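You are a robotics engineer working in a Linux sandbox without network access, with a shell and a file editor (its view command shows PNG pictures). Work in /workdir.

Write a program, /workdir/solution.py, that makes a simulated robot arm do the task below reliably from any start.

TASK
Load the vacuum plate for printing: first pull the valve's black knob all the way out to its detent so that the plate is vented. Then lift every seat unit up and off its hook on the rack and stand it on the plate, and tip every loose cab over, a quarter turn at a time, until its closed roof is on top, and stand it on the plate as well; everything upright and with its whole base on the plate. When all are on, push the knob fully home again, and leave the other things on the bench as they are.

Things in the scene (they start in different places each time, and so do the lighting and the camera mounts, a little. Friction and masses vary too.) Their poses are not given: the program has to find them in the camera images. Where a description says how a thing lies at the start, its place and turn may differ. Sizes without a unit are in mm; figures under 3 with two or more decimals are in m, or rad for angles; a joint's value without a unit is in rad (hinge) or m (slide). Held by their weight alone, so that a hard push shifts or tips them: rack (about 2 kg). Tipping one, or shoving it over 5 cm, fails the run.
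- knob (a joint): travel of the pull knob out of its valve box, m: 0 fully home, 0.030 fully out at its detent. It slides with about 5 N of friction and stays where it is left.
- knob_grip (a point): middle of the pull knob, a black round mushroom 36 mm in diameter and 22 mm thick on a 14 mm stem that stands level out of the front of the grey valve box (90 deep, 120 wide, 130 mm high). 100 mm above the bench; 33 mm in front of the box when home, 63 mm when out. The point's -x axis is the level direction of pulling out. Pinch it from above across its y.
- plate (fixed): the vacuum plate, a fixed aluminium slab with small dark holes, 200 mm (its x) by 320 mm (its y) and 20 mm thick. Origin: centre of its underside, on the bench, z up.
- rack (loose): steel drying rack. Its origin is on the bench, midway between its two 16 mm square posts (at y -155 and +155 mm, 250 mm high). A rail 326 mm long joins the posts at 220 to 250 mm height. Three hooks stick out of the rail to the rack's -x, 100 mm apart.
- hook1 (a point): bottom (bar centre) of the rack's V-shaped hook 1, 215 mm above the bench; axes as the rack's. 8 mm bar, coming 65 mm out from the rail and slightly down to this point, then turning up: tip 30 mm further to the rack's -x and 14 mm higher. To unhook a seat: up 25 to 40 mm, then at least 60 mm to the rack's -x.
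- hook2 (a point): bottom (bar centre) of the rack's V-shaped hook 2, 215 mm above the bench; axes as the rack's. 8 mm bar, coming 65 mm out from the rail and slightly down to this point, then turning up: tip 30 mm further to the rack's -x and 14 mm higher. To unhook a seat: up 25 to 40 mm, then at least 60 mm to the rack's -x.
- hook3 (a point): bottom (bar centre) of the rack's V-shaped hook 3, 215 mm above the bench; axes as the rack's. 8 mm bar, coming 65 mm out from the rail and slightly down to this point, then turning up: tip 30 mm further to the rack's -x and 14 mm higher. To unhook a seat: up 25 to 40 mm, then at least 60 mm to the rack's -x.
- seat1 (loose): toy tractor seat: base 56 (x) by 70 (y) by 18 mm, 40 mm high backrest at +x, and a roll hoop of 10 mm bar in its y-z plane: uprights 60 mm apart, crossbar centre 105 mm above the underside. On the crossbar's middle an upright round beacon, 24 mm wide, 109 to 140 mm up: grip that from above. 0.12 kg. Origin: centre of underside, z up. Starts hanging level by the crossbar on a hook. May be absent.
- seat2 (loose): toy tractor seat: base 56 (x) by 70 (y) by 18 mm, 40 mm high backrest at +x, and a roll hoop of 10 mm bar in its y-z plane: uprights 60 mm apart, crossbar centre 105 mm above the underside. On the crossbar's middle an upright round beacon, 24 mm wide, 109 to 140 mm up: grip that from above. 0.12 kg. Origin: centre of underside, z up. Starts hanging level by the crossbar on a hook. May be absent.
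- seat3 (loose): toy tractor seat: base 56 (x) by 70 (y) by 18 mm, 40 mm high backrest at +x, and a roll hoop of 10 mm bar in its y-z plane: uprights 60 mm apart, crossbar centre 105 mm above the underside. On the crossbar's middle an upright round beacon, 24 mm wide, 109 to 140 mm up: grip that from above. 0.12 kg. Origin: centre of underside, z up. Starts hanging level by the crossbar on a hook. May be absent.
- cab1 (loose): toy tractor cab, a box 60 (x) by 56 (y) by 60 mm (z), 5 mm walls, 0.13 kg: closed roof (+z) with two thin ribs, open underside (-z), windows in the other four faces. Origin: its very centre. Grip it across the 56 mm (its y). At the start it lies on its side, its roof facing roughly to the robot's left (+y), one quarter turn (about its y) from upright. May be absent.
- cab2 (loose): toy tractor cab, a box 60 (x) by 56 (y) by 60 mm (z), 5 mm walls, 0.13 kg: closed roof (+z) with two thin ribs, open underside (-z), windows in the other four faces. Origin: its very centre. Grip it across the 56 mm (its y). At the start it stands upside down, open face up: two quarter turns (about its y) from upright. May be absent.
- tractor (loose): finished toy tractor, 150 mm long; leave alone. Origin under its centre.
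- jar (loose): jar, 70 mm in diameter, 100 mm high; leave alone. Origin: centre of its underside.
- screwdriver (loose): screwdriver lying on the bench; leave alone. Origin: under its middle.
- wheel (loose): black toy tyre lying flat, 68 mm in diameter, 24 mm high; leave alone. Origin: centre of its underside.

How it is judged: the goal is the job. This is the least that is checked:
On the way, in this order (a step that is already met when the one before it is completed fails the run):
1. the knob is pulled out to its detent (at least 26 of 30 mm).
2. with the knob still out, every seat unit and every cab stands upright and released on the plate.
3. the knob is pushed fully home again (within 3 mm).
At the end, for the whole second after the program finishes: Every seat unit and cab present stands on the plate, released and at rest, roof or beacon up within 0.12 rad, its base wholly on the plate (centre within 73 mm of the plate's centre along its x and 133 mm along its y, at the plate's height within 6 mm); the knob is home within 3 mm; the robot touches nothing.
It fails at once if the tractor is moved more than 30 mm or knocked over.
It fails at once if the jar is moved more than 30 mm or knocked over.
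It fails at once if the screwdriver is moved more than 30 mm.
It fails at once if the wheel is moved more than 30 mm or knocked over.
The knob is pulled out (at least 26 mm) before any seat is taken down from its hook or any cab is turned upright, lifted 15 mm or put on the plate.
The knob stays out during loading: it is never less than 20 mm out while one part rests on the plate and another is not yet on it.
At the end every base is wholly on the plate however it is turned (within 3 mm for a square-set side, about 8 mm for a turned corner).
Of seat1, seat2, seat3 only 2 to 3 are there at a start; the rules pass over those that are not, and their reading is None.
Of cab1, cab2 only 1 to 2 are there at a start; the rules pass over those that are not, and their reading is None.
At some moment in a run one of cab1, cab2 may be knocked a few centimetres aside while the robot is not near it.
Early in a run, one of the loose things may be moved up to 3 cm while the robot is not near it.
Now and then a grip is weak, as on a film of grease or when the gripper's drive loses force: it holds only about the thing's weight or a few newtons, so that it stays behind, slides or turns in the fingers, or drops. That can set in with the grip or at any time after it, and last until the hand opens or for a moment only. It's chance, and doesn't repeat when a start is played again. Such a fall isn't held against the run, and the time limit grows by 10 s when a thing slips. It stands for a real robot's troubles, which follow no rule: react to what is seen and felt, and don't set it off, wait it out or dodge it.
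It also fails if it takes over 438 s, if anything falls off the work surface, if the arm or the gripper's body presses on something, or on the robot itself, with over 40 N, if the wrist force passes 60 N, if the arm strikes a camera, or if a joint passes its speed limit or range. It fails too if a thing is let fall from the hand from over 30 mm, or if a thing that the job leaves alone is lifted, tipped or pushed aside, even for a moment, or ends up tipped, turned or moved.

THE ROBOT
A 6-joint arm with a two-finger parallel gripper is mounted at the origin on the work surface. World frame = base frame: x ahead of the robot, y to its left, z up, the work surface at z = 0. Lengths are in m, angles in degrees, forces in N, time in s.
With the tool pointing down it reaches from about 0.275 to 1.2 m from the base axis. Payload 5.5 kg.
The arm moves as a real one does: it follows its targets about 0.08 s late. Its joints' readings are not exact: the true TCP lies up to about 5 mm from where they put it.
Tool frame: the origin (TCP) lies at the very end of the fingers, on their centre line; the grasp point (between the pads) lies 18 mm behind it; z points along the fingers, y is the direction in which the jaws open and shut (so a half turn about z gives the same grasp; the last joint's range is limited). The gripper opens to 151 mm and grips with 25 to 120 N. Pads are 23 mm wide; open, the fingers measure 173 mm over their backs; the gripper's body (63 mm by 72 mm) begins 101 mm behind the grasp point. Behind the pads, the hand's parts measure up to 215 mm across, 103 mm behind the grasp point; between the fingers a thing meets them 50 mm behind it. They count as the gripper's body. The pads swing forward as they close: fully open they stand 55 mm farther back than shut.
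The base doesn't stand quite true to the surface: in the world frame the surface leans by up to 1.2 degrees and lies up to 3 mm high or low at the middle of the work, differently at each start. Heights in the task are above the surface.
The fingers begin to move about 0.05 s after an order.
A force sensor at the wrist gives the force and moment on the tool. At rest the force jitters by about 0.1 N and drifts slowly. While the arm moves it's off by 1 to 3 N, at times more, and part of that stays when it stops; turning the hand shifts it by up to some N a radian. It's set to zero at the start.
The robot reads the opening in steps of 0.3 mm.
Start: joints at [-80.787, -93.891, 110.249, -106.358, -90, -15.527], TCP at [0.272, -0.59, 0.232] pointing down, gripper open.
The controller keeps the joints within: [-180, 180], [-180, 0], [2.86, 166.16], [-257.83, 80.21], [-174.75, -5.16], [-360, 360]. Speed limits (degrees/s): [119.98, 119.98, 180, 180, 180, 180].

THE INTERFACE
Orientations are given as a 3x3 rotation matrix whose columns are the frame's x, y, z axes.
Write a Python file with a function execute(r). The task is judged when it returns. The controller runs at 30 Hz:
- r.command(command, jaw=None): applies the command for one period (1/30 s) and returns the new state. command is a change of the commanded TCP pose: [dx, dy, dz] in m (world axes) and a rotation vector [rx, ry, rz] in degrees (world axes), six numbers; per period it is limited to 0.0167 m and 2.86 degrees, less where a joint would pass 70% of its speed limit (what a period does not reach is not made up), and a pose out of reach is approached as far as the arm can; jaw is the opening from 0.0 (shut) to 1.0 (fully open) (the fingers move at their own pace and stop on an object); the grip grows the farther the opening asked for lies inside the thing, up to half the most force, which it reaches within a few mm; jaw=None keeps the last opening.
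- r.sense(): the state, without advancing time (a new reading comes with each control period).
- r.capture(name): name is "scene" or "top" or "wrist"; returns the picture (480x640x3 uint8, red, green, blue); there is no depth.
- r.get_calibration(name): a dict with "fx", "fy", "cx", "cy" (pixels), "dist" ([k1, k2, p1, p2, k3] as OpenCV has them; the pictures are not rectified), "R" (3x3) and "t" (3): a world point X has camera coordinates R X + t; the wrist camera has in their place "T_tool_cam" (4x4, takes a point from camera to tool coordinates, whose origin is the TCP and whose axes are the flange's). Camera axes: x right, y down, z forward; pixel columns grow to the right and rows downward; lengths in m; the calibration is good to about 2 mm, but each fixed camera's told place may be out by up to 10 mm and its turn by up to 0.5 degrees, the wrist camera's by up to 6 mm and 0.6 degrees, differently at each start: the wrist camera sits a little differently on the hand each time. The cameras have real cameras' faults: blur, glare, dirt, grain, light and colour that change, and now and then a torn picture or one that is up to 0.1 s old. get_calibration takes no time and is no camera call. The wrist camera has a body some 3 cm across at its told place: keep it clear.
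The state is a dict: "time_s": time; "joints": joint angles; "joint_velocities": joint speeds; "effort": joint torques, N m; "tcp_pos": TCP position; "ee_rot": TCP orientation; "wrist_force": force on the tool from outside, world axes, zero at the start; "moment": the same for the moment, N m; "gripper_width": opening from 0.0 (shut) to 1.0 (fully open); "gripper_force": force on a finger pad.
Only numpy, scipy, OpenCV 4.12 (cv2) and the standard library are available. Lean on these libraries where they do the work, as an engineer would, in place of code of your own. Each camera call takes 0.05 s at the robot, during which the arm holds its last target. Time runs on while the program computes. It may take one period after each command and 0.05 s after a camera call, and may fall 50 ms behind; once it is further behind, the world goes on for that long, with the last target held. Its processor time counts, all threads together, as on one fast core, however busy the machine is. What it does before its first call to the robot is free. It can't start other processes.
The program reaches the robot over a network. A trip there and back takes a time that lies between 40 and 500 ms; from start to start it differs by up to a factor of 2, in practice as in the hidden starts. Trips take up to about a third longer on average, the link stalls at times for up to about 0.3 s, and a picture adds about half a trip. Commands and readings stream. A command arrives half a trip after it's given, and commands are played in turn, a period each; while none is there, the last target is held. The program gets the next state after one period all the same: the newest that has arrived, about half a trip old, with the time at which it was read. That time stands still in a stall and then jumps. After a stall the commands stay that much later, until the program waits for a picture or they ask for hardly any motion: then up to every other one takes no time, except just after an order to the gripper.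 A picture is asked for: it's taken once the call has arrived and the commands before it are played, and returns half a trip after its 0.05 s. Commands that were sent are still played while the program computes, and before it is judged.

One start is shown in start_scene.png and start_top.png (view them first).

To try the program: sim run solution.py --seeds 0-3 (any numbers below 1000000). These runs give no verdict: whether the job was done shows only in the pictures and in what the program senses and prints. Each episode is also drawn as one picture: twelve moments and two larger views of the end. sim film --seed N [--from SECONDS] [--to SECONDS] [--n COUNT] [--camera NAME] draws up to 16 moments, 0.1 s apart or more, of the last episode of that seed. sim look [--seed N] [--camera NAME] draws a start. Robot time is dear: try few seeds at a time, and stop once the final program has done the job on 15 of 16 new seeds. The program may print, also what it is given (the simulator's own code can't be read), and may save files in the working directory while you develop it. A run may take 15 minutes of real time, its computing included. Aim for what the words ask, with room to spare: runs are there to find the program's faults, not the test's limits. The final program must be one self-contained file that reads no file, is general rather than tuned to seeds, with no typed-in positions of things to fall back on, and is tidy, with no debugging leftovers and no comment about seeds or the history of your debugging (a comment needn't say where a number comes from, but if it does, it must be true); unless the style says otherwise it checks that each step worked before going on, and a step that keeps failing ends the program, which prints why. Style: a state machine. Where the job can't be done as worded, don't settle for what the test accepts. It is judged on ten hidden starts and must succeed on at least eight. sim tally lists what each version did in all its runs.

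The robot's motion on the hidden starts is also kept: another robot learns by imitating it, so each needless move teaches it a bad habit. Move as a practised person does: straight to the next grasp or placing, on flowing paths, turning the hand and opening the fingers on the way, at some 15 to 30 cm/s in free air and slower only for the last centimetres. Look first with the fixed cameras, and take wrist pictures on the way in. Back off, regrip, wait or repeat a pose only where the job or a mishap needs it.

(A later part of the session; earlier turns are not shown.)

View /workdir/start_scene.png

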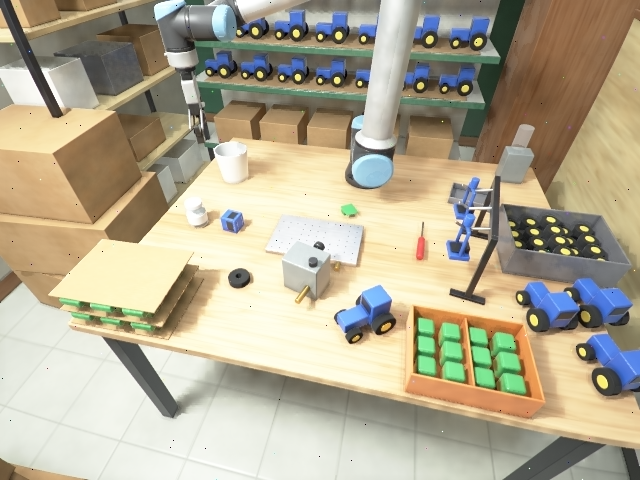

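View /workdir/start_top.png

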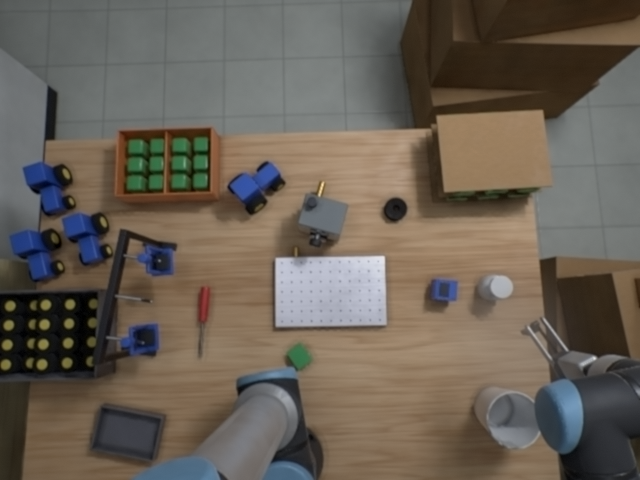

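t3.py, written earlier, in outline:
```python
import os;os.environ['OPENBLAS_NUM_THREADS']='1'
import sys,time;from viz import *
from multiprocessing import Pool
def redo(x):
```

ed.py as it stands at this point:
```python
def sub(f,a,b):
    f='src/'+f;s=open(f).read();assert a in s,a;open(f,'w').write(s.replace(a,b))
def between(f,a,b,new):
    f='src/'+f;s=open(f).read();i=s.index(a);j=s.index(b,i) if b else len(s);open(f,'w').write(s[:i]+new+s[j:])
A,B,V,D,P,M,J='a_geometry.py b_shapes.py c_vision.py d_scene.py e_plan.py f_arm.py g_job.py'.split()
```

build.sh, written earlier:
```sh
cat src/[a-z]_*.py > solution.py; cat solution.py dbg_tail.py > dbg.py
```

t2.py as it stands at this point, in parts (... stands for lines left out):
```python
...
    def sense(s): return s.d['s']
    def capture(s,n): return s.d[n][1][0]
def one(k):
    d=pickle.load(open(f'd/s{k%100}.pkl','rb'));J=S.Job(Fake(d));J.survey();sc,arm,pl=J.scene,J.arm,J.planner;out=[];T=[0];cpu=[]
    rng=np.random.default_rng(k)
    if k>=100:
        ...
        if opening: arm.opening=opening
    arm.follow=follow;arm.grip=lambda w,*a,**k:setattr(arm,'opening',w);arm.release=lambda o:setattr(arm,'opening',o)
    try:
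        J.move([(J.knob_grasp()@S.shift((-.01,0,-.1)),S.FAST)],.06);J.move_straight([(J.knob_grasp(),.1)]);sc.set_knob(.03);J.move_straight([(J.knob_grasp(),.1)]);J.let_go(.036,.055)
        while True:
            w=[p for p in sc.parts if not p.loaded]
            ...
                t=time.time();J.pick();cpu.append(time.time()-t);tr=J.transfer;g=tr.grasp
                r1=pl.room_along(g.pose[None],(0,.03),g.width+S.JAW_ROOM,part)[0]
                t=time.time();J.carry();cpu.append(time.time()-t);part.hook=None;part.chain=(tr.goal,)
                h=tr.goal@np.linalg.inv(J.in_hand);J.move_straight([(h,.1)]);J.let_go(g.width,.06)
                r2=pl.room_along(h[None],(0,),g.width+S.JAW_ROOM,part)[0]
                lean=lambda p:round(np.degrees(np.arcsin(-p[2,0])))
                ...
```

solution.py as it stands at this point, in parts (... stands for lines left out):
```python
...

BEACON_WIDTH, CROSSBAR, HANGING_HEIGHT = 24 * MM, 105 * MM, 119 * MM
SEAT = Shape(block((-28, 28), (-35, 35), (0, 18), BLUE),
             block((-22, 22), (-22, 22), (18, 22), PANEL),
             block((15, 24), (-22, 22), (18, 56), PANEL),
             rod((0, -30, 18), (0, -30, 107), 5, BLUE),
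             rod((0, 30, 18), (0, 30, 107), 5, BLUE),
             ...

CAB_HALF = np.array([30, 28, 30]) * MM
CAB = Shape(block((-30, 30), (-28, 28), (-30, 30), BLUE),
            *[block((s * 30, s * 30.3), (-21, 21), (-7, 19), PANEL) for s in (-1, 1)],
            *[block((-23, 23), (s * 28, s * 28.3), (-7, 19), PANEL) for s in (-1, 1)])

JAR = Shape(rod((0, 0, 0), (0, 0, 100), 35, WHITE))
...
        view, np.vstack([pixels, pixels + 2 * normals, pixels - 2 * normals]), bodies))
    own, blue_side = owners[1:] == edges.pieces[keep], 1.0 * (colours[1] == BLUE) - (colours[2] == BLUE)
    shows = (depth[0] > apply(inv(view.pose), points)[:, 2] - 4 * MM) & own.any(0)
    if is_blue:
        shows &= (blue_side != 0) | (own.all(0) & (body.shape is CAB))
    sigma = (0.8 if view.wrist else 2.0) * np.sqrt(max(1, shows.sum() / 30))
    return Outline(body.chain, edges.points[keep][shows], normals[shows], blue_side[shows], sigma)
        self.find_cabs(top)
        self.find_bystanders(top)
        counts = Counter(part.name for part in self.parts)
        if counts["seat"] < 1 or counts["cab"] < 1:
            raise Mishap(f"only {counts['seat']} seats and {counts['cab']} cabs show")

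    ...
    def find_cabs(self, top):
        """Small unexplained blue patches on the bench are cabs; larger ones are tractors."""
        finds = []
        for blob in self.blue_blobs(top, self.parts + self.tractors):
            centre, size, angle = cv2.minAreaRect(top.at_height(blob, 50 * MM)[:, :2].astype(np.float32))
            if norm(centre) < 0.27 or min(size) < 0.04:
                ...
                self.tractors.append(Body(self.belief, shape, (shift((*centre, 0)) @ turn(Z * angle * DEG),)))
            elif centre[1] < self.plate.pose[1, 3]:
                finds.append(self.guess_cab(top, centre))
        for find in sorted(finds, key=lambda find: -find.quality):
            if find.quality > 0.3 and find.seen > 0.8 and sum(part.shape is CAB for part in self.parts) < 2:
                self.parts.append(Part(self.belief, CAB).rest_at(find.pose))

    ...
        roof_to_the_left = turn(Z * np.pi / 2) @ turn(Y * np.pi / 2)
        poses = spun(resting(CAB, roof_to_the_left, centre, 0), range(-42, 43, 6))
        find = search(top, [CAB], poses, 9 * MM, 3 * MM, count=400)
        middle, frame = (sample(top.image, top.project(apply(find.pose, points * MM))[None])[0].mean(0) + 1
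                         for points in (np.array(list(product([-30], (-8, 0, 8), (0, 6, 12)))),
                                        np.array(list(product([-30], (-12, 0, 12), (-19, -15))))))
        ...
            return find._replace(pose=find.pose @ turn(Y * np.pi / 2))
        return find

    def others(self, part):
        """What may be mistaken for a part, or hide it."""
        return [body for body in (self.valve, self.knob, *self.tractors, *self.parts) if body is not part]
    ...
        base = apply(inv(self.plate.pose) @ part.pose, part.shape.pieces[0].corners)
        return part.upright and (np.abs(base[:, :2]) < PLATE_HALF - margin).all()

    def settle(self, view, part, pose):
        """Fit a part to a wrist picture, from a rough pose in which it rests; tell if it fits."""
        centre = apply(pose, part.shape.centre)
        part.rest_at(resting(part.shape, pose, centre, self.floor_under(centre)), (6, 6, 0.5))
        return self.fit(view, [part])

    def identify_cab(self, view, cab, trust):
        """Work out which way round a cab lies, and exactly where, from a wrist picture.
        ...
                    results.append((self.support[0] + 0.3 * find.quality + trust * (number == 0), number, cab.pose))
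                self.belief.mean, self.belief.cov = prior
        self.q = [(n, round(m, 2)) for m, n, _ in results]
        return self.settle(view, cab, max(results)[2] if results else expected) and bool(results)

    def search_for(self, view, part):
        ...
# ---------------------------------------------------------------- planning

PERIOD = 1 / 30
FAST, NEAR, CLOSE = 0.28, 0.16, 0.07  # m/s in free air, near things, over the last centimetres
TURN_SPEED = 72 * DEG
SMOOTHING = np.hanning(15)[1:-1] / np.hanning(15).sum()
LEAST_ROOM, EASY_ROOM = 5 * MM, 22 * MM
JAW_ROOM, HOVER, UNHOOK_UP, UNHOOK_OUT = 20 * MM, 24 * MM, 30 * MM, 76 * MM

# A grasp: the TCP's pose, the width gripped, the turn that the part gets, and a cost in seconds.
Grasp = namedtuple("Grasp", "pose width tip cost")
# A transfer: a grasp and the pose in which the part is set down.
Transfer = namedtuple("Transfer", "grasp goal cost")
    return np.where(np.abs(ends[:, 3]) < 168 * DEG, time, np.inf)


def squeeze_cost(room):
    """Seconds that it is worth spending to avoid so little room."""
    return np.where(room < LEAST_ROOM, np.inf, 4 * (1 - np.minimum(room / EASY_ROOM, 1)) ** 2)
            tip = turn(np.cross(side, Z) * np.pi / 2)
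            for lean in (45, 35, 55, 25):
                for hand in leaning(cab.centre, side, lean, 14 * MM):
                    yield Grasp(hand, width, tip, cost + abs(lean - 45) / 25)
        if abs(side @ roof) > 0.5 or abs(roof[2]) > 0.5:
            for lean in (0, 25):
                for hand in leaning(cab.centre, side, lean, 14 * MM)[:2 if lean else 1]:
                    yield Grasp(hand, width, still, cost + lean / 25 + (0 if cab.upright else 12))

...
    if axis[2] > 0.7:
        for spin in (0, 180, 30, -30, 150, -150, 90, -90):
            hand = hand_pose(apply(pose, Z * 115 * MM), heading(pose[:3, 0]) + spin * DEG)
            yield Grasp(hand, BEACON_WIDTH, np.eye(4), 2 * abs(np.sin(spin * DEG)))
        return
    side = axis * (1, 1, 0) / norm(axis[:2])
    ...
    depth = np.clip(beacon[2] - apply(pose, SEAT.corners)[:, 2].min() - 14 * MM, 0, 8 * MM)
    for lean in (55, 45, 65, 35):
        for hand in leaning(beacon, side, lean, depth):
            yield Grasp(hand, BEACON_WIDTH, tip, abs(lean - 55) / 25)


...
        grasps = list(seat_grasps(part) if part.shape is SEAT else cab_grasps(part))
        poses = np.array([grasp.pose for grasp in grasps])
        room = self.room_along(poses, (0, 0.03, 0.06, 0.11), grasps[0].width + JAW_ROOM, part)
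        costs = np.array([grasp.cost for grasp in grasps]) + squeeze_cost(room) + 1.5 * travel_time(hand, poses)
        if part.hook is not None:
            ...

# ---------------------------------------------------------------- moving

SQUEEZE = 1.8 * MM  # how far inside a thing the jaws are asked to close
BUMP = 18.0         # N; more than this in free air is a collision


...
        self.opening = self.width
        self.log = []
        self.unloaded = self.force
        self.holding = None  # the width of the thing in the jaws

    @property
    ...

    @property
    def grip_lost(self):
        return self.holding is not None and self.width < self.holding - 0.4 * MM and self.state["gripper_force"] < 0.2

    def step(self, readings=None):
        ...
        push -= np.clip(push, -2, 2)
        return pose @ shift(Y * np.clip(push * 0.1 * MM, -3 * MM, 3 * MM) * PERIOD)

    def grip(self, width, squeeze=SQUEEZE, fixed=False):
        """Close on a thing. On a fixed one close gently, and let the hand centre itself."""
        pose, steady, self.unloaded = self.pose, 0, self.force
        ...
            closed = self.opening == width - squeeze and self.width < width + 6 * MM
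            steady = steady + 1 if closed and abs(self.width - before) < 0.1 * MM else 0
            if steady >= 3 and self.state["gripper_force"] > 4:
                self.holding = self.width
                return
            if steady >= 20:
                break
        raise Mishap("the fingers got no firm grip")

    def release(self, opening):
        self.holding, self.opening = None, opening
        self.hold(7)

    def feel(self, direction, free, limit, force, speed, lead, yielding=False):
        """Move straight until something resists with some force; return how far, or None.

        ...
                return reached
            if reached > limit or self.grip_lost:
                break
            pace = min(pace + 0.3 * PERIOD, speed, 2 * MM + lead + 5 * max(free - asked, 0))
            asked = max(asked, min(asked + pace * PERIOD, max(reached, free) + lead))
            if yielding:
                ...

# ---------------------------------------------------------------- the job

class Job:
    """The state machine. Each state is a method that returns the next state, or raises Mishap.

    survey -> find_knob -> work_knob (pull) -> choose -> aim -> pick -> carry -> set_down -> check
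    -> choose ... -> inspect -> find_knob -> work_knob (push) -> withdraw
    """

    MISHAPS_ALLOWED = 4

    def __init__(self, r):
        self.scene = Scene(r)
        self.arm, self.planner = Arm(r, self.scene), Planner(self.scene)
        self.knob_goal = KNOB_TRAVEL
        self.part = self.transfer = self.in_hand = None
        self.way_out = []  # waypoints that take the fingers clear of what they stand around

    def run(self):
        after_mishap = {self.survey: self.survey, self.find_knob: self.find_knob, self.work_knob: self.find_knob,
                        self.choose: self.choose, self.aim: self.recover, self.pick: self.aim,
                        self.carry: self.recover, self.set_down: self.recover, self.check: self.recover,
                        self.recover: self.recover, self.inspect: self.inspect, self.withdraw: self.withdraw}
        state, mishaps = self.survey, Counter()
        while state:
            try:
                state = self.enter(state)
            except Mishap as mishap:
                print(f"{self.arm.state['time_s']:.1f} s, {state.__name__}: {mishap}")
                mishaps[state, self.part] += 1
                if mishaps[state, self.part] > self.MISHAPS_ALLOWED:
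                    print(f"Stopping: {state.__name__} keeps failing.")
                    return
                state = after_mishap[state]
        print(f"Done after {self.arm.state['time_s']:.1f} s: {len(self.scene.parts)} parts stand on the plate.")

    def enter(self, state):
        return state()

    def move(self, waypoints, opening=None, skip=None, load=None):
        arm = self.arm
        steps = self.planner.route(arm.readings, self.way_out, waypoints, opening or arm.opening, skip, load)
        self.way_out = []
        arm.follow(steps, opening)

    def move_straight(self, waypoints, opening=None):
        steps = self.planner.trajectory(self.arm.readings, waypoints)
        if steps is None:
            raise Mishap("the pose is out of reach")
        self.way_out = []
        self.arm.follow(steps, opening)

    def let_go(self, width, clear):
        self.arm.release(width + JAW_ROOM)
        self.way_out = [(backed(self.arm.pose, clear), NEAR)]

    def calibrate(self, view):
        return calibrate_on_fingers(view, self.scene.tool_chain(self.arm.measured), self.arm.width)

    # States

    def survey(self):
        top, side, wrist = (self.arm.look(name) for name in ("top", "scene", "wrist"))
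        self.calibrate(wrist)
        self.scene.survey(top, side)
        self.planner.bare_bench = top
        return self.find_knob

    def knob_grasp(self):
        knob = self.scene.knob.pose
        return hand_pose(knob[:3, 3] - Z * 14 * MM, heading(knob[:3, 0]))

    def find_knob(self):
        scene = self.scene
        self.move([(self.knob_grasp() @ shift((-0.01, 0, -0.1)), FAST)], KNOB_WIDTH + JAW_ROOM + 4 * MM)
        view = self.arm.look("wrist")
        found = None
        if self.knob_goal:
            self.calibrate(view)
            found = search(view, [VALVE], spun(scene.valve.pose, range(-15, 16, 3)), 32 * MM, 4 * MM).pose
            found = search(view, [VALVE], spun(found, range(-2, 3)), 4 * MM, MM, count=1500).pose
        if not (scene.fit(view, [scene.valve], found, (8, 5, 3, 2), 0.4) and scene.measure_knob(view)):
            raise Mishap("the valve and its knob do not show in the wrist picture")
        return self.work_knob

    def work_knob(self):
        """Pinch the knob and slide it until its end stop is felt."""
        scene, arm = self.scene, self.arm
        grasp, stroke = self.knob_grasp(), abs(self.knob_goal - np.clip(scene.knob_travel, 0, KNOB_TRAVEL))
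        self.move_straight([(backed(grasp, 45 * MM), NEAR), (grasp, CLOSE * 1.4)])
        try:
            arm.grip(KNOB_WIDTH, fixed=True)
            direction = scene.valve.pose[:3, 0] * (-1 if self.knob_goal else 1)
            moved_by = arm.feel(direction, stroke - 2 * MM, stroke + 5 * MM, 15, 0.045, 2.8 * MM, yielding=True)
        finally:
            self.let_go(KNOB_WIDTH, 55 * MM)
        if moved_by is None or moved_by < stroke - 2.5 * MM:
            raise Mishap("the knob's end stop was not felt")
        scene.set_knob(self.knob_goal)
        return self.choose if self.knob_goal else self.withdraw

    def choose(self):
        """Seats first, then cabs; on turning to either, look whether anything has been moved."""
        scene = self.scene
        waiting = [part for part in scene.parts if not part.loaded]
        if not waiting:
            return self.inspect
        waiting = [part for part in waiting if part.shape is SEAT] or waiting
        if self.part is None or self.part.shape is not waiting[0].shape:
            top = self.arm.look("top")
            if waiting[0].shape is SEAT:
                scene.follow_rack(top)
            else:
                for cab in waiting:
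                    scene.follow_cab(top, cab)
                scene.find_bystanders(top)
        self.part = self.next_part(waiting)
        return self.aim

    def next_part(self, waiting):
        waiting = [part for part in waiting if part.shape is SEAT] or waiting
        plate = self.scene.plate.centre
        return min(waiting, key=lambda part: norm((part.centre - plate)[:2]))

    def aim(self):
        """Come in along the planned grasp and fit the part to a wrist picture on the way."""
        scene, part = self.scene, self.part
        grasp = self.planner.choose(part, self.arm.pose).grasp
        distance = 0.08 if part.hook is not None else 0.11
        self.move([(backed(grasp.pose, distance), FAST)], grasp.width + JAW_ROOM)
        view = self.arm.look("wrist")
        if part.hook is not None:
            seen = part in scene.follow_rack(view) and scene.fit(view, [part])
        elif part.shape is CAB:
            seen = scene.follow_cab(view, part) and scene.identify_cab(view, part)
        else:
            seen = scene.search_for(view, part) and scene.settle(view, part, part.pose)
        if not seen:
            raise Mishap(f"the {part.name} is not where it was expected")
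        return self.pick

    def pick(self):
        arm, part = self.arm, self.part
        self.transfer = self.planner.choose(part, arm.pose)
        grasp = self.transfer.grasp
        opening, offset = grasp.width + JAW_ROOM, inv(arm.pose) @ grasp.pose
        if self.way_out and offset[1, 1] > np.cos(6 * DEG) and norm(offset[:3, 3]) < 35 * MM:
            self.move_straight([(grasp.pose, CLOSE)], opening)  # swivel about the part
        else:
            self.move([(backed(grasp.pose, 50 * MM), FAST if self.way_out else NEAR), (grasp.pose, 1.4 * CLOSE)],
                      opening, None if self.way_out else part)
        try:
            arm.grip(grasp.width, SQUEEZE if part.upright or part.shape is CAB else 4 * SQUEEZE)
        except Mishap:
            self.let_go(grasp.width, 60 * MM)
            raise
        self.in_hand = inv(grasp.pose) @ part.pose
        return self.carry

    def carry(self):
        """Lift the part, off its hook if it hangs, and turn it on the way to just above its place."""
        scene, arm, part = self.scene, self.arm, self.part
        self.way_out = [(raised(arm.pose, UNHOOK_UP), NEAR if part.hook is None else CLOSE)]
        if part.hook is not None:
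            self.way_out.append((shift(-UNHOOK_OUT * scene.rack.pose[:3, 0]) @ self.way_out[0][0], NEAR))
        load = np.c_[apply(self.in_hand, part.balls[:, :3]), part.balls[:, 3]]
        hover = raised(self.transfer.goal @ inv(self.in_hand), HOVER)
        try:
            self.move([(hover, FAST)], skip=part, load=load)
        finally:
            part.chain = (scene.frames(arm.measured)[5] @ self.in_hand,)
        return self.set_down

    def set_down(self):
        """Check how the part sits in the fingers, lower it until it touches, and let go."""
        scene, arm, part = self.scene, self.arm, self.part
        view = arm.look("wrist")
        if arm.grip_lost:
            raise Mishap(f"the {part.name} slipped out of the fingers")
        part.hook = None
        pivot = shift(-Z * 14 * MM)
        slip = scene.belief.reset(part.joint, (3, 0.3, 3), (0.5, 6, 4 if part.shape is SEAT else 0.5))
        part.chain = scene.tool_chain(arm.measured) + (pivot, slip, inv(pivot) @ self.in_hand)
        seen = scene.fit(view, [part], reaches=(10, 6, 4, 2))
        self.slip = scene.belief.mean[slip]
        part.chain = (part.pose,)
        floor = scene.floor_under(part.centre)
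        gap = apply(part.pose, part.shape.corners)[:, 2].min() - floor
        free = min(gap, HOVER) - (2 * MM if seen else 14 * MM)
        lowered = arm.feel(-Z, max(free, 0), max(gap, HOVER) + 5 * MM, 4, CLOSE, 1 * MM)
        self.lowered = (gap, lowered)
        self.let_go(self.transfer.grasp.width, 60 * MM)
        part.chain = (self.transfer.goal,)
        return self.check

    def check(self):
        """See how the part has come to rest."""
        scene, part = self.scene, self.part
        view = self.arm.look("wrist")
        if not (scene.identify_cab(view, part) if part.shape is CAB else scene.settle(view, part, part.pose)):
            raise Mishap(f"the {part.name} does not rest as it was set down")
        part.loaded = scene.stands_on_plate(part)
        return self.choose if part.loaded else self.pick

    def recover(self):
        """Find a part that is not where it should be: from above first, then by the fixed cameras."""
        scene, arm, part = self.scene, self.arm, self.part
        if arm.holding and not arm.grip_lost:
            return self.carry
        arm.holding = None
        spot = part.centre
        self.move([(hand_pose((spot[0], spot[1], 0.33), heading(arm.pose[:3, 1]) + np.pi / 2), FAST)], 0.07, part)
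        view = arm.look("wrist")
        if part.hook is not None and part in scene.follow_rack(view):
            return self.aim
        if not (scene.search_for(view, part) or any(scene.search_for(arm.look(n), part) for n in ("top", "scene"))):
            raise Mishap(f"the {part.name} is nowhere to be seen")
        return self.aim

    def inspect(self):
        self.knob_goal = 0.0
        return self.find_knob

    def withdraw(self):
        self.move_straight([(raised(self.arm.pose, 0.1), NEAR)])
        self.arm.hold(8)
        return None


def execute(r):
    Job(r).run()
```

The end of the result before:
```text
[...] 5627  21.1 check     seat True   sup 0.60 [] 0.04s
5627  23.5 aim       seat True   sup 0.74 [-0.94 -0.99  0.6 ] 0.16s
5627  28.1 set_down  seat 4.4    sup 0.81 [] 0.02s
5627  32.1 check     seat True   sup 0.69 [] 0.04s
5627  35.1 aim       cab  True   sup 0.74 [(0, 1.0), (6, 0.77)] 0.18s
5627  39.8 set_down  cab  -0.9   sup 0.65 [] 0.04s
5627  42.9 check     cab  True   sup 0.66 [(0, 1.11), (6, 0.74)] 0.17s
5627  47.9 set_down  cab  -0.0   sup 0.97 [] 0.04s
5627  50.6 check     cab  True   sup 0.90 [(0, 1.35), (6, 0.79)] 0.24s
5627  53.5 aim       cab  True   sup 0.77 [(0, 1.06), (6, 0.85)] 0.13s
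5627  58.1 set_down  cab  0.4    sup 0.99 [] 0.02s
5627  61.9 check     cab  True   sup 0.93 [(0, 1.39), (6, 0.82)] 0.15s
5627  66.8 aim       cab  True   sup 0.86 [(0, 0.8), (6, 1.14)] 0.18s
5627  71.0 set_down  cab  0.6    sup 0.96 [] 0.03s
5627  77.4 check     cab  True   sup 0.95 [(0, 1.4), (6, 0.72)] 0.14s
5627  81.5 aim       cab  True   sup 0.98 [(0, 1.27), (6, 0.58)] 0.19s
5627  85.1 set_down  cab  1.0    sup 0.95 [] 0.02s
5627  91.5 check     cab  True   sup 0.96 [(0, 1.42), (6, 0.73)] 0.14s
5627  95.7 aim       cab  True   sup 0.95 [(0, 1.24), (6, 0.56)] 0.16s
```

```bash
cd /workdir; python3 t3.py b3fb,c4d8,5627 "(n,round(x['t'])) in [('b3fb',4),('b3fb',95),('c4d8',78),('c4d8',79),('c4d8',72),('5627',5),('b3fb',57),('b3fb',58),('b3fb',50),('5627',40),('c4d8',33)]" L >/dev/null
cat > t4.py <<'E'
from t3 import *
from scipy.optimize import minimize
ALL=[x for n in('b3fb','c4d8','5627') for x in shots(n) if x['cam']=='wrist' and x['state'] in('aim','check')]
data=[redo(x)[:3]+(x,) for x in ALL]
def score(name,shape):
    o=[]
    for sc,p,v,x in data:
        if p.name!=name: continue
        old=p.shape;p.shape=shape
        if name=='cab':S.CAB=shape
        ol=S.outline_of(v,p,[b for b in sc.bodies if b.chain]);p.shape=old
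        if name=='cab':S.CAB=old
        o.append(S.match_edges(v,ol,3)[1])
    return np.mean(o)
b,r,B,P=S.block,S.rod,S.BLUE,S.PANEL
def seat(p): return S.Shape(S.SEAT.pieces[0],b((p[0],p[1]),(-p[2],p[2]),(18,p[3]),P),b((p[1]-8,p[4]),(-p[5],p[5]),(18,p[6]),P),*S.SEAT.pieces[3:])
def cab(p): return S.Shape(S.CAB.pieces[0],*[b((s*30,s*30.3),(-p[0],p[0]),(p[1],p[2]),P) for s in(-1,1)],*[b((-p[3],p[3]),(s*28,s*28.3),(p[1],p[2]),P) for s in(-1,1)])
for name,f,p,steps in(('seat',seat,[-22,22,22,22,24,22,56],[1,2,1,2,1,1,6]),('cab',cab,[21,-7,19,23],[.5]*4)):
    best=score(name,f(p));print(name,best)
    for it in range(3):
        for i in range(len(p)):
            for s in(1,-1):
                while True:
                    q=list(p);q[i]+=s*steps[i]
                    try:v=score(name,f(q))
                    except Exception:break
                    if v>best+.001:best,p=v,q
                    else:break
    print(p,best)
for sc,p,v,x in data:
    if p.name=='seat' and x['state']=='aim':
        o=S.outline_of
        rk=S.Body(sc.belief,S.Shape(*S.RACK.pieces[:3]));rk.rest_at(sc.rack.pose,(10,3,0),(0,0,3));sc.fit(v,[rk],reaches=(14,9,6,3,2),least=0)
        print((S.apply(np.linalg.inv(rk.pose)@p.pose,S.Z*.105)*1000).round(1),round(sc.support[0],2),np.degrees(S.heading((np.linalg.inv(rk.pose)@p.pose)[:3,0])).round())
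E
python3 t4.py
```

View /workdir/d/z.png

```text
seat 0.7250141897119773
[-22, 24, 22, 24, 24, 19, 56] 0.7565416726101508
cab 0.8568017079455607
[19.5, -7.5, 19.5, 22.0] 0.8963572351269942
[-64.8  -0.9 224.1] 0.9 15.0
[-64.8 100.6 224. ] 0.95 15.0
[-65.  -99.5 223.8] 0.8 16.0
[-63.4 -98.5 224.2] 0.57 15.0
[-64.6  99.7 223.8] 0.91 16.0
[-63.8  -0.4 223.7] 0.58 12.0
[-64.5 100.2 223.6] 0.85 12.0
```

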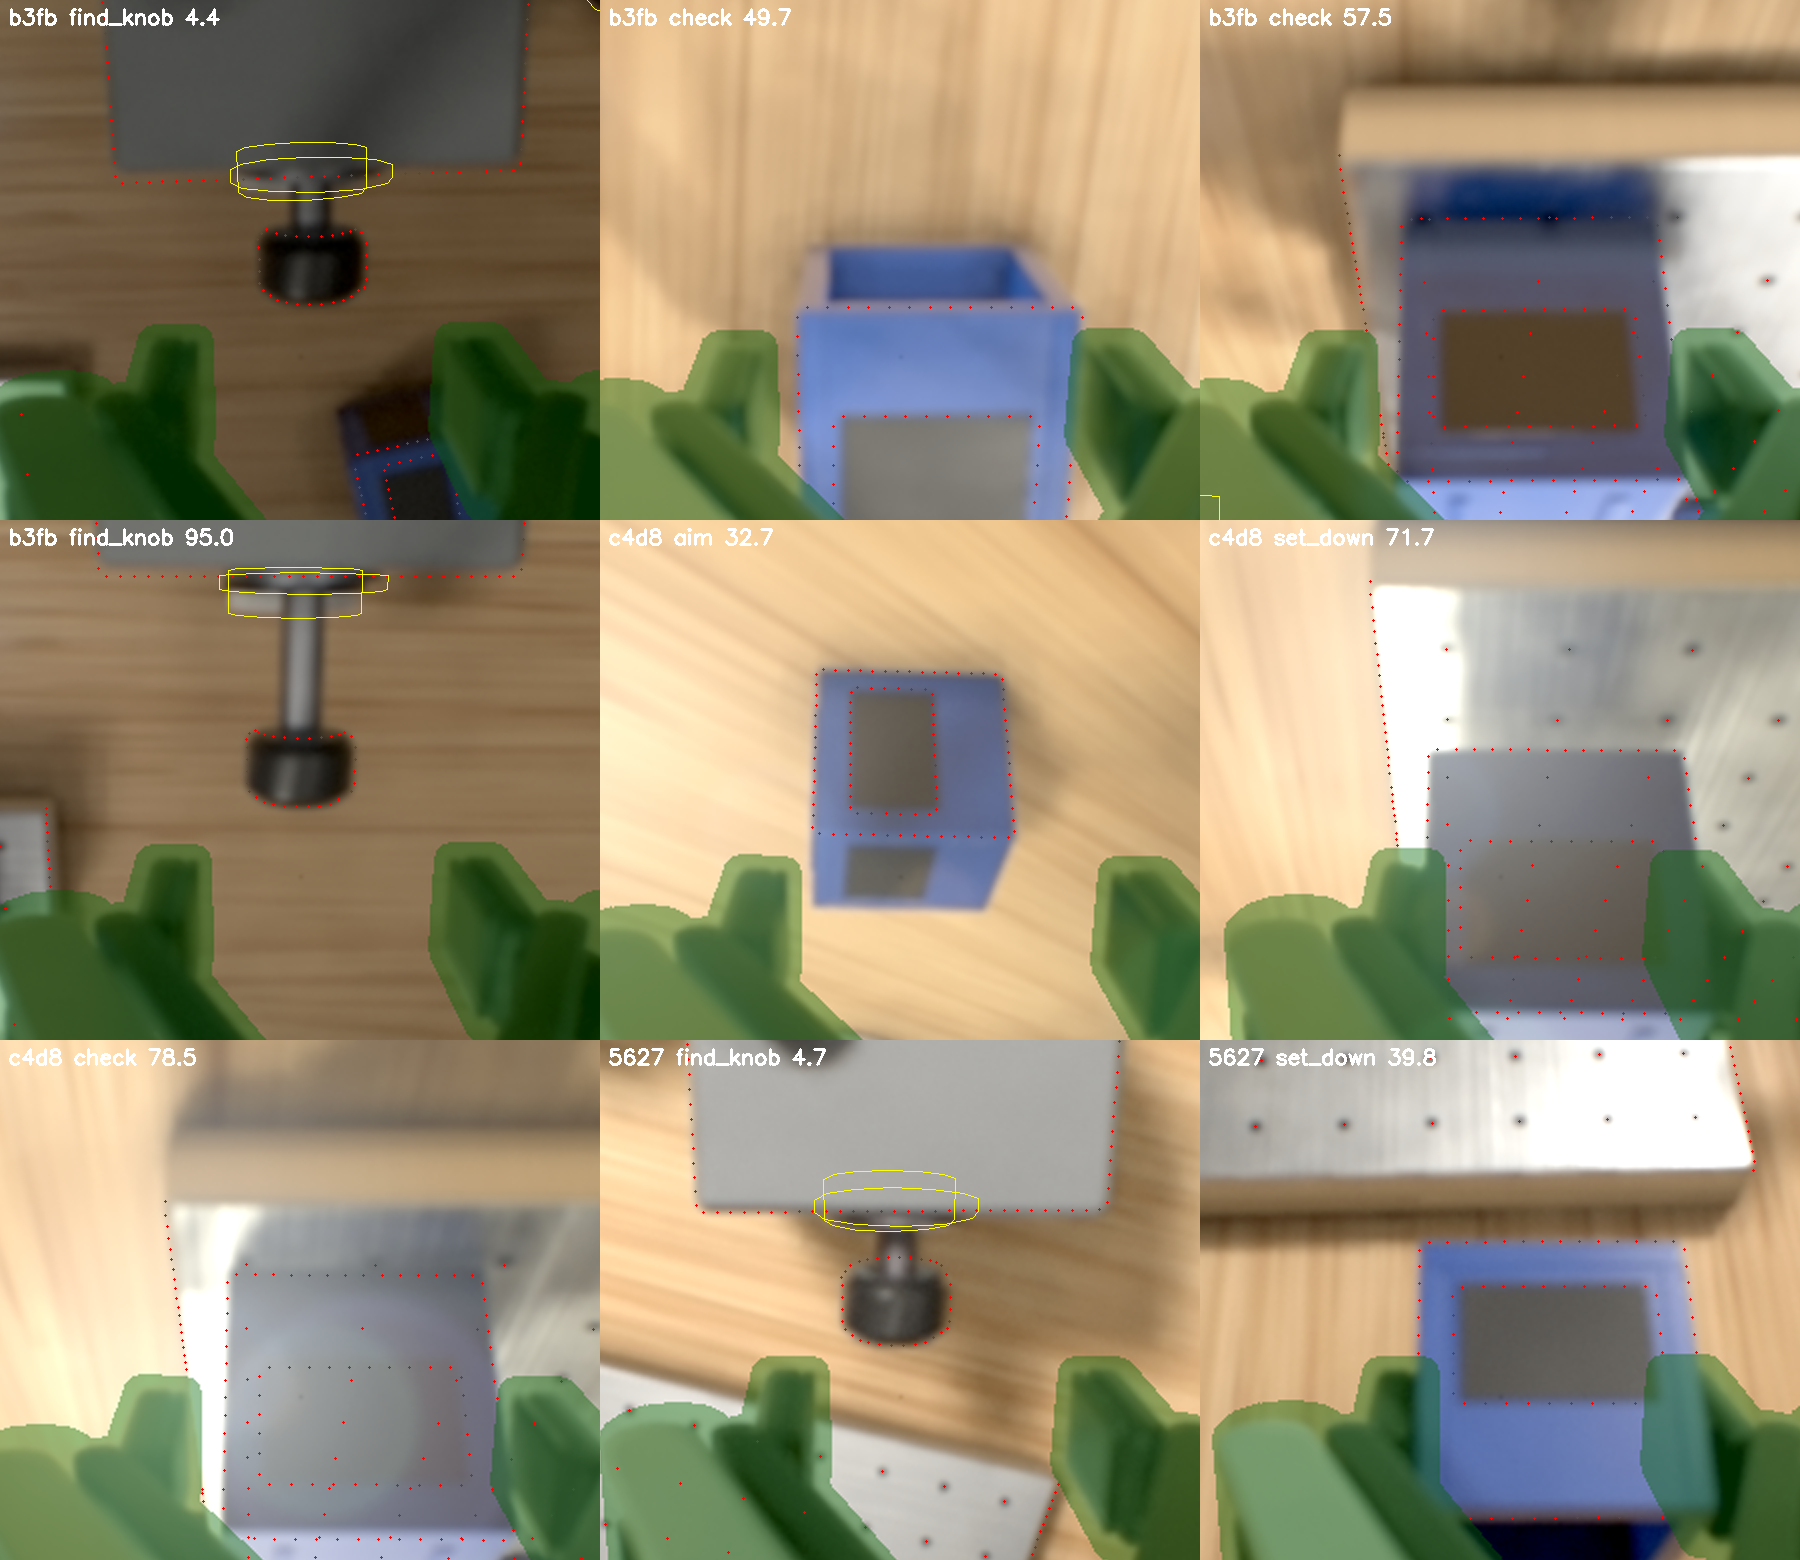

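```bash
cd /workdir; python3 - <<'E'
from ed import *
sub(B,"(-21, 21), (-7, 19)","(-20, 20), (-7, 19)");sub(B,"block((-23, 23), (s * 28","block((-22, 22), (s * 28")
sub(B,"block((-22, 22), (-22, 22), (18, 22), PANEL)","block((-22, 22), (-22, 22), (18, 24), PANEL)")
sub(B,"block((15, 24), (-22, 22), (18, 56)","block((16, 24), (-20, 20), (18, 56)")
sub(V,"    if is_blue:\n        shows &=","    if body.shape is VALVE:  # grey is bluer than wood\n        blue_side = np.where((colours[1:] == NOTHING).any(0), 1.0 * own[0] - own[1], 0)\n    if is_blue:\n        shows &=")
between(D,"        middle, frame = (","    def others",'''        spots = [np.array(list(product([-30], (-10, 0, 10), zs))) * MM for zs in ((0, 6, 12), (-19, -15))]

        def window(pose):
            middle, frame = (sample(top.image, top.project(apply(pose, s))[None])[0].mean(0) + 1 for s in spots)
            return middle / frame

        pose = min((pose for pose in spun(find.pose, (-90, 0, 90)) if pose[1, 2] > 0.5), key=lambda p: window(p)[2])
        _, green, blue = window(pose)
        return find._replace(pose=pose if blue < 0.87 * green else pose @ turn(Y * np.pi / 2))

''')
sub(D,'''    def settle(self, view, part, pose):''','''    def settle(self, view, part, pose, least=0.42):''')
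sub(D,"        return self.fit(view, [part])\n","        return self.fit(view, [part], least=least)\n")
sub(D,"return self.settle(view, cab, max(results)[2] if results else expected) and bool(results)","return self.settle(view, cab, max(results)[2] if results else expected, 0.5 - trust) and bool(results)")
sub(D,"""        for find in sorted(finds, key=lambda find: -find.quality):
            if find.quality > 0.3 and""","""        for find in sorted(finds, key=lambda find: -find.quality):
            if find.quality > 0.1 and""")
sub(D,"self.blue_blobs(top, self.parts + self.tractors)","self.blue_blobs(top, self.parts + self.tractors + [self.plate])")
sub(D,"        if counts[\"seat\"] < 1 or","        if counts[\"seat\"] < 1 or")
sub(M,'''self.holding is not None and self.width < self.holding - 0.4 * MM and self.state["gripper_force"] < 0.2''','''self.holding and self.state["gripper_force"] < 0.2''')
sub(M,"self.holding = None  # the width of the thing in the jaws","self.holding = False")
sub(M,"self.holding = self.width","self.holding = True")
sub(M,"self.holding, self.opening = None, opening","self.holding, self.opening = False, opening")
sub(M,"SQUEEZE = 1.8 * MM  # how far inside a thing the jaws are asked to close\n","")
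sub(M,"squeeze=SQUEEZE, fixed","squeeze, fixed")
sub(M,"""            if steady >= 20:
                break
""","""            if steady >= 20:
                break
""")
sub(P,'Grasp = namedtuple("Grasp", "pose width tip cost")','Grasp = namedtuple("Grasp", "pose width squeeze tip cost")')
sub(P,"# A grasp: the TCP's pose, the width gripped, the turn that the part gets, and a cost in seconds.","# A grasp: the TCP's pose, the width gripped, how far inside it the jaws are asked to close, the\n# turn that the part gets, and a cost in seconds.")
sub(P,"Grasp(hand, width, ","Grasp(hand, width, 1.1 * MM, ")
sub(P,"Grasp(hand, BEACON_WIDTH, np.eye(4)","Grasp(hand, BEACON_WIDTH, 1.8 * MM, np.eye(4)")
sub(P,"Grasp(hand, BEACON_WIDTH, tip","Grasp(hand, BEACON_WIDTH, 6 * MM, tip")
sub(P,"def squeeze_cost","def crowding_cost");sub(P,"squeeze_cost(","crowding_cost(")
between(J,"class Job","def execute",'''class Job:
    """The state machine. Each state is a method that returns the next state, or raises Mishap.

    survey -> find_knob -> work_knob (pull) -> choose
    choose -> aim -> pick -> carry -> set_down -> check -> choose, or pick for another quarter turn
    choose -> find_knob -> inspect -> work_knob (push) -> withdraw
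    """

    MISHAPS_ALLOWED = 4  # for each state and part

    def __init__(self, r):
        self.scene = Scene(r)
        self.arm, self.planner = Arm(r, self.scene), Planner(self.scene)
        self.knob_goal, self.valve_seen = KNOB_TRAVEL, False
        self.part = self.transfer = self.in_hand = None
        self.way_out = []  # waypoints that take the fingers clear of what they stand around

    def run(self):
        after_mishap = {self.work_knob: self.find_knob, self.aim: self.recover, self.pick: self.aim,
                        self.carry: self.recover, self.set_down: self.recover, self.check: self.recover}
        state, mishaps = self.survey, Counter()
        while state:
            try:
                state = self.enter(state)
            except Mishap as mishap:
                print(f"{self.arm.state['time_s']:.1f} s, {state.__name__}: {mishap}")
                mishaps[state, self.part] += 1
                if mishaps[state, self.part] > self.MISHAPS_ALLOWED:
                    print(f"Stopping: {state.__name__} keeps failing.")
                    return
                state = after_mishap.get(state, state)
        print(f"Done after {self.arm.state['time_s']:.1f} s: {len(self.scene.parts)} parts stand on the plate.")

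    def enter(self, state):
        return state()

    # Steps that several states share

    def move(self, waypoints, opening=None, skip=None, load=None):
        """Clear out of where the fingers are, then take a free path to some waypoints."""
        arm = self.arm
        steps = self.planner.route(arm.readings, self.way_out, waypoints, opening or arm.opening, skip, load)
        self.way_out = []
        arm.follow(steps, opening)

    def move_straight(self, waypoints, opening=None):
        steps = self.planner.trajectory(self.arm.readings, waypoints)
        if steps is None:
            raise Mishap("the pose is out of reach")
        self.way_out = []
        self.arm.follow(steps, opening)

    def let_go(self, width):
        self.arm.release(width + JAW_ROOM)
        self.way_out = [(backed(self.arm.pose, 60 * MM), NEAR)]

    def calibrate(self, view):
        calibrate_on_fingers(view, self.scene.tool_chain(self.arm.measured), self.arm.width)

    def knob_grasp(self):
        knob = self.scene.knob.pose
        return hand_pose(knob[:3, 3] - Z * 14 * MM, heading(knob[:3, 0]))

    def watch(self, parts):
        """See by the fixed cameras whether some loaded parts still stand on the plate."""
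        views = {}
        for part in parts:
            name = self.scene.best_camera(part, self.arm.readings, self.arm.opening)
            if name and (part.shape is CAB or name in views):
                views[name] = views.get(name) or self.arm.look(name)
                part.loaded = self.scene.still_loaded(views[name], part)
        return all(part.loaded for part in parts)

    def next_part(self, waiting):
        waiting = [part for part in waiting if part.shape is SEAT] or waiting
        plate = self.scene.plate.centre
        return min(waiting, key=lambda part: norm((part.centre - plate)[:2]))

    # The states

    def survey(self):
        """Find everything with the fixed cameras."""
        top, side, wrist = (self.arm.look(name) for name in ("top", "scene", "wrist"))
        self.calibrate(wrist)
        self.scene.survey(top, side)
        self.planner.bare_bench = top
        return self.find_knob

    def find_knob(self):
        """Come in above the knob and fit it to a wrist picture."""
        self.move([(self.knob_grasp() @ shift((-0.01, 0, -0.1)), FAST)], KNOB_WIDTH + JAW_ROOM)
        view = self.arm.look("wrist")
        if not self.valve_seen:
            self.calibrate(view)
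        if not self.scene.see_knob(view, not self.valve_seen):
            raise Mishap("the valve and its knob do not show in the wrist picture")
        self.valve_seen = True
        return self.work_knob if self.knob_goal else self.inspect

    def work_knob(self):
        """Pinch the knob and slide it until its end stop is felt."""
        scene, arm = self.scene, self.arm
        grasp, stroke = self.knob_grasp(), abs(self.knob_goal - np.clip(scene.knob_travel, 0, KNOB_TRAVEL))
        self.move_straight([(backed(grasp, 45 * MM), NEAR), (grasp, CLOSE)])
        try:
            arm.grip(KNOB_WIDTH, 1.8 * MM, fixed=True)
            direction = scene.valve.pose[:3, 0] * (-1 if self.knob_goal else 1)
            slid = arm.feel(direction, max(stroke - 1.5 * MM, 0), stroke + 7 * MM, 12, 2.1 * MM, yielding=True)
        finally:
            self.let_go(KNOB_WIDTH)
        if slid is None or slid < stroke - 3 * MM:
            raise Mishap("the knob's end stop was not felt")
        scene.set_knob(self.knob_goal)
        return self.choose if self.knob_goal else self.withdraw

    def choose(self):
        """Seats first, then cabs; on turning to either, look whether anything has been moved."""
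        scene = self.scene
        waiting = [part for part in scene.parts if not part.loaded]
        if not waiting:
            self.knob_goal = 0.0
            return self.find_knob
        if self.part is None:
            scene.follow_rack(self.arm.look("top"))
        elif self.part.shape is SEAT and all(part.shape is CAB for part in waiting):
            top = self.arm.look("top")
            for cab in waiting:
                scene.follow_cab(top, cab)
            scene.find_cabs(top)
            scene.find_bystanders(top)
        self.part = self.next_part([part for part in scene.parts if not part.loaded])
        return self.aim

    def aim(self):
        """Come in along the planned grasp and fit the part to a wrist picture on the way."""
        scene, part = self.scene, self.part
        grasp = self.planner.choose(part, self.arm.pose).grasp
        distance = 0.08 if part.hook is not None else 0.11
        self.move([(backed(grasp.pose, distance), FAST)], grasp.width + JAW_ROOM)
        if not scene.see_ahead(self.arm.look("wrist"), part):
            raise Mishap(f"the {part.name} is not where it was expected")
        part.confirmed, part.loaded = True, part.hook is None and scene.stands_on_plate(part)
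        return self.choose if part.loaded else self.pick

    def pick(self):
        """Settle on a grasp and a place, go in and close the fingers."""
        arm, part = self.arm, self.part
        if part.pose[2, 2] > -0.5:  # it goes onto the plate next
            self.watch([other for other in self.scene.parts if other.loaded and other.shape is CAB])
        self.transfer = self.planner.choose(part, arm.pose)
        grasp = self.transfer.grasp
        opening, offset = grasp.width + JAW_ROOM, inv(arm.pose) @ grasp.pose
        if self.way_out and offset[1, 1] > np.cos(6 * DEG) and norm(offset[:3, 3]) < 35 * MM:
            self.move_straight([(grasp.pose, CLOSE)], opening)  # the open fingers swivel about the part
        else:
            self.move([(backed(grasp.pose, 60 * MM), FAST if self.way_out else NEAR), (grasp.pose, CLOSE)], opening)
        try:
            arm.grip(grasp.width, grasp.squeeze)
        except Mishap:
            self.let_go(grasp.width)
            raise
        self.in_hand = inv(grasp.pose) @ part.pose
        self.way_out = [(raised(arm.pose, UNHOOK_UP), NEAR if part.hook is None else CLOSE)]
        if part.hook is not None:
            self.way_out.append((shift(-UNHOOK_OUT * self.scene.rack.pose[:3, 0]) @ self.way_out[0][0], NEAR))
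        return self.carry

    def carry(self):
        """Lift the part, off its hook if it hangs, and turn it on the way to just above its place."""
        scene, arm, part = self.scene, self.arm, self.part
        load = np.c_[apply(self.in_hand, part.balls[:, :3]), part.balls[:, 3]]
        try:
            self.move([(raised(self.transfer.goal @ inv(self.in_hand), HOVER), FAST)], skip=part, load=load)
        finally:
            part.chain = (scene.frames(arm.measured)[5] @ self.in_hand,)
        return self.set_down

    def set_down(self):
        """Check how the part sits in the fingers, lower it until it touches, and let go."""
        scene, arm, part = self.scene, self.arm, self.part
        view = arm.look("wrist")
        if arm.grip_lost:
            raise Mishap(f"the {part.name} slipped out of the fingers")
        part.hook = None
        sag = scene.see_in_hand(view, part, arm.measured, self.in_hand)
        doubt = HOVER if sag is None else 2 * MM if sag < 5 * MM else sag + 6 * MM
        self.lowered = [sag, arm.feel(-Z, max(HOVER - doubt, 0), HOVER + 6 * MM, 4, 1 * MM)]
        self.let_go(self.transfer.grasp.width)
        part.chain = (self.transfer.goal,)
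        return self.check

    def check(self):
        """See how the part has come to rest."""
        scene, part = self.scene, self.part
        if not scene.see_released(self.arm.look("wrist"), part):
            raise Mishap(f"the {part.name} does not rest as it was set down")
        part.loaded = scene.stands_on_plate(part)
        return self.choose if part.loaded else self.pick

    def recover(self):
        """Find a part that is not where it should be: from above first, then by the fixed cameras."""
        scene, arm, part = self.scene, self.arm, self.part
        if arm.holding and not arm.grip_lost:
            return self.carry
        if arm.holding:
            self.let_go(self.transfer.grasp.width)
        yaw = hand_coordinates(arm.pose)[3]
        self.move([(hand_pose((*part.centre[:2], 0.33), yaw), FAST)], skip=part)
        view = arm.look("wrist")
        if part.hook is not None and part in scene.follow_rack(view):
            return self.aim
        if scene.search_for(view, part):
            if part.shape is CAB:
                scene.identify_cab(view, part, 0)
            return self.aim
        if any(scene.search_for(arm.look(name), part) for name in ("top", "scene")):
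            return self.aim
        if part.confirmed:
            raise Mishap(f"the {part.name} is nowhere to be seen")
        scene.parts.remove(part)  # the fixed cameras were mistaken
        return self.choose

    def inspect(self):
        """Before the valve is closed, make sure that everything still stands on the plate."""
        if self.watch(sorted(self.scene.parts, key=lambda part: part.name)):
            return self.work_knob
        self.knob_goal = KNOB_TRAVEL
        return self.choose

    def withdraw(self):
        """Lift the hand clear and take a last look."""
        self.move_straight([(raised(self.arm.pose, 0.1), NEAR)])
        if self.watch([part for part in self.scene.parts if part.shape is CAB]):
            self.arm.hold(6)
            return None
        self.knob_goal = KNOB_TRAVEL
        return self.find_knob


''')
sub(P,"FAST, NEAR, CLOSE = 0.28, 0.16, 0.07","FAST, NEAR, CLOSE = 0.28, 0.16, 0.09")
sub(M,"force, speed, lead, yielding","force, lead, yielding")
sub(M,"pace = min(pace + 0.3 * PERIOD, speed, 2 * MM + lead + 5 * max(free - asked, 0))","pace = min(pace + 0.3 * PERIOD, 0.06, 2 * MM + lead + 6 * max(free - asked, 0))")
s=open('t2.py').read().replace(".036,.055)",".036)").replace("g.width,.06)","g.width)").replace("J.survey();","J.survey();J.watch=lambda p:True;");open('t2.py','w').write(s)
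E
sh build.sh; python3 t3.py b3fb,c4d8,5627 "x['t']<96 and x['state']=='find_knob'" L; python3 t1.py 0 36 > d/log; grep -c True d/log; grep -E "only|does not" d/log; grep "^  " d/log | grep -o "('cab.*" | cut -c1-110; python3 t2.py "list(range(36))+list(range(100,136))" | grep FAIL
```

```text
b3fb   4.4 find_knob      (True, np.float64(-1.4)) sup 0.75 [0.72] 0.24s
b3fb  95.0 find_knob cab  (True, np.float64(25.9)) sup 0.77 [] 0.12s
b3fb  95.8 find_knob cab  (True, np.float64(25.9)) sup 0.78 [] 0.15s
c4d8   4.9 find_knob      (True, np.float64(0.5)) sup 0.71 [0.73] 0.35s
c4d8  92.0 find_knob cab  (True, np.float64(29.9)) sup 0.89 [] 0.13s
5627   4.7 find_knob      (True, np.float64(-0.5)) sup 0.57 [0.8] 0.30s
36
('cab', None, [0.455, -0.189], 0, -162), ('cab', None, [0.443, -0.315], -1, -144)]
('cab', None, [0.42, -0.418], 0, 162)]
('cab', None, [0.471, -0.259], -1, -168), ('cab', None, [0.421, -0.426], 0, 168)]
('cab', None, [0.592, -0.377], -1, -132)]
('cab', None, [0.651, -0.303], -1, -126), ('cab', None, [0.464, -0.307], 0, -126)]
('cab', None, [0.529, -0.37], 0, -174)]
('cab', None, [0.464, -0.307], 0, -168)]
('cab', None, [0.345, -0.25], 0, -144), ('cab', None, [0.635, -0.29], -1, -150)]
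('cab', None, [0.569, -0.416], -1, 180)]
('cab', None, [0.508, -0.419], -1, -144)]
('cab', None, [0.482, -0.242], 0, -168), ('cab', None, [0.325, -0.361], -1, -162)]
('cab', None, [0.496, -0.442], -1, 168)]
('cab', None, [0.386, -0.395], 0, -168), ('cab', None, [0.514, -0.41], -1, 144)]
('cab', None, [0.333, -0.358], 0, 168)]
('cab', None, [0.583, -0.32], -1, 180)]
('cab', None, [0.5, -0.253], 0, -132), ('cab', None, [0.621, -0.264], -1, -168)]
('cab', None, [0.349, -0.438], 0, 162)]
('cab', None, [0.575, -0.281], -1, 174), ('cab', None, [0.293, -0.355], 0, 138)]
('cab', None, [0.435, -0.312], -1, -132), ('cab', None, [0.463, -0.439], 0, 150)]
('cab', None, [0.395, -0.309], 0, -144), ('cab', None, [0.508, -0.272], -1, 162)]
('cab', None, [0.482, -0.467], -1, 156)]
('cab', None, [0.39, -0.269], 0, 168)]
('cab', None, [0.48, -0.371], 0, 174), ('cab', None, [0.622, -0.349], -1, -132)]
('cab', None, [0.446, -0.404], 0, 150), ('cab', None, [0.342, -0.429], -1, -162)]
('cab', None, [0.424, -0.394], -1, 144)]
('cab', None, [0.343, -0.33], 0, 180), ('cab', None, [0.468, -0.413], -1, 180)]
('cab', None, [0.385, -0.399], -1, 132), ('cab', None, [0.467, -0.465], 0, 156)]
('cab', None, [0.455, -0.196], 0, 162), ('cab', None, [0.602, -0.334], -1, 138)]
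('cab', None, [0.397, -0.25], -1, 132)]
('cab', None, [0.429, -0.421], 0, 174), ('cab', None, [0.353, -0.231], -1, 156)]
('cab', None, [0.499, -0.386], 0, -150)]
('cab', None, [0.566, -0.459], 0, 174), ('cab', None, [0.412, -0.433], -1, -144)]
('cab', None, [0.43, -0.243], 0, -168), ('cab', None, [0.608, -0.28], -1, -168)]
('cab', None, [0.465, -0.424], -1, -156)]
('cab', None, [0.281, -0.339], -1, -156), ('cab', None, [0.433, -0.358], 0, -174)]
('cab', None, [0.436, -0.314], 0, 174)]
134 T37 cpu2.5/0.4 s[0>0 w24 r17/44 t13 @48,120] s[0>0 w24 r20/28 t19 @-48,120] s[0>0 w24 r24/44 t25 @-48,36] c[45>-45 w56 r18/28 t91 @-60,-108] c[-45>45 w56 r28/28 t101 @2,-329] FAIL there is no free path for the arm[ -46.  -65.   99.  -93. -105. -202.]
```

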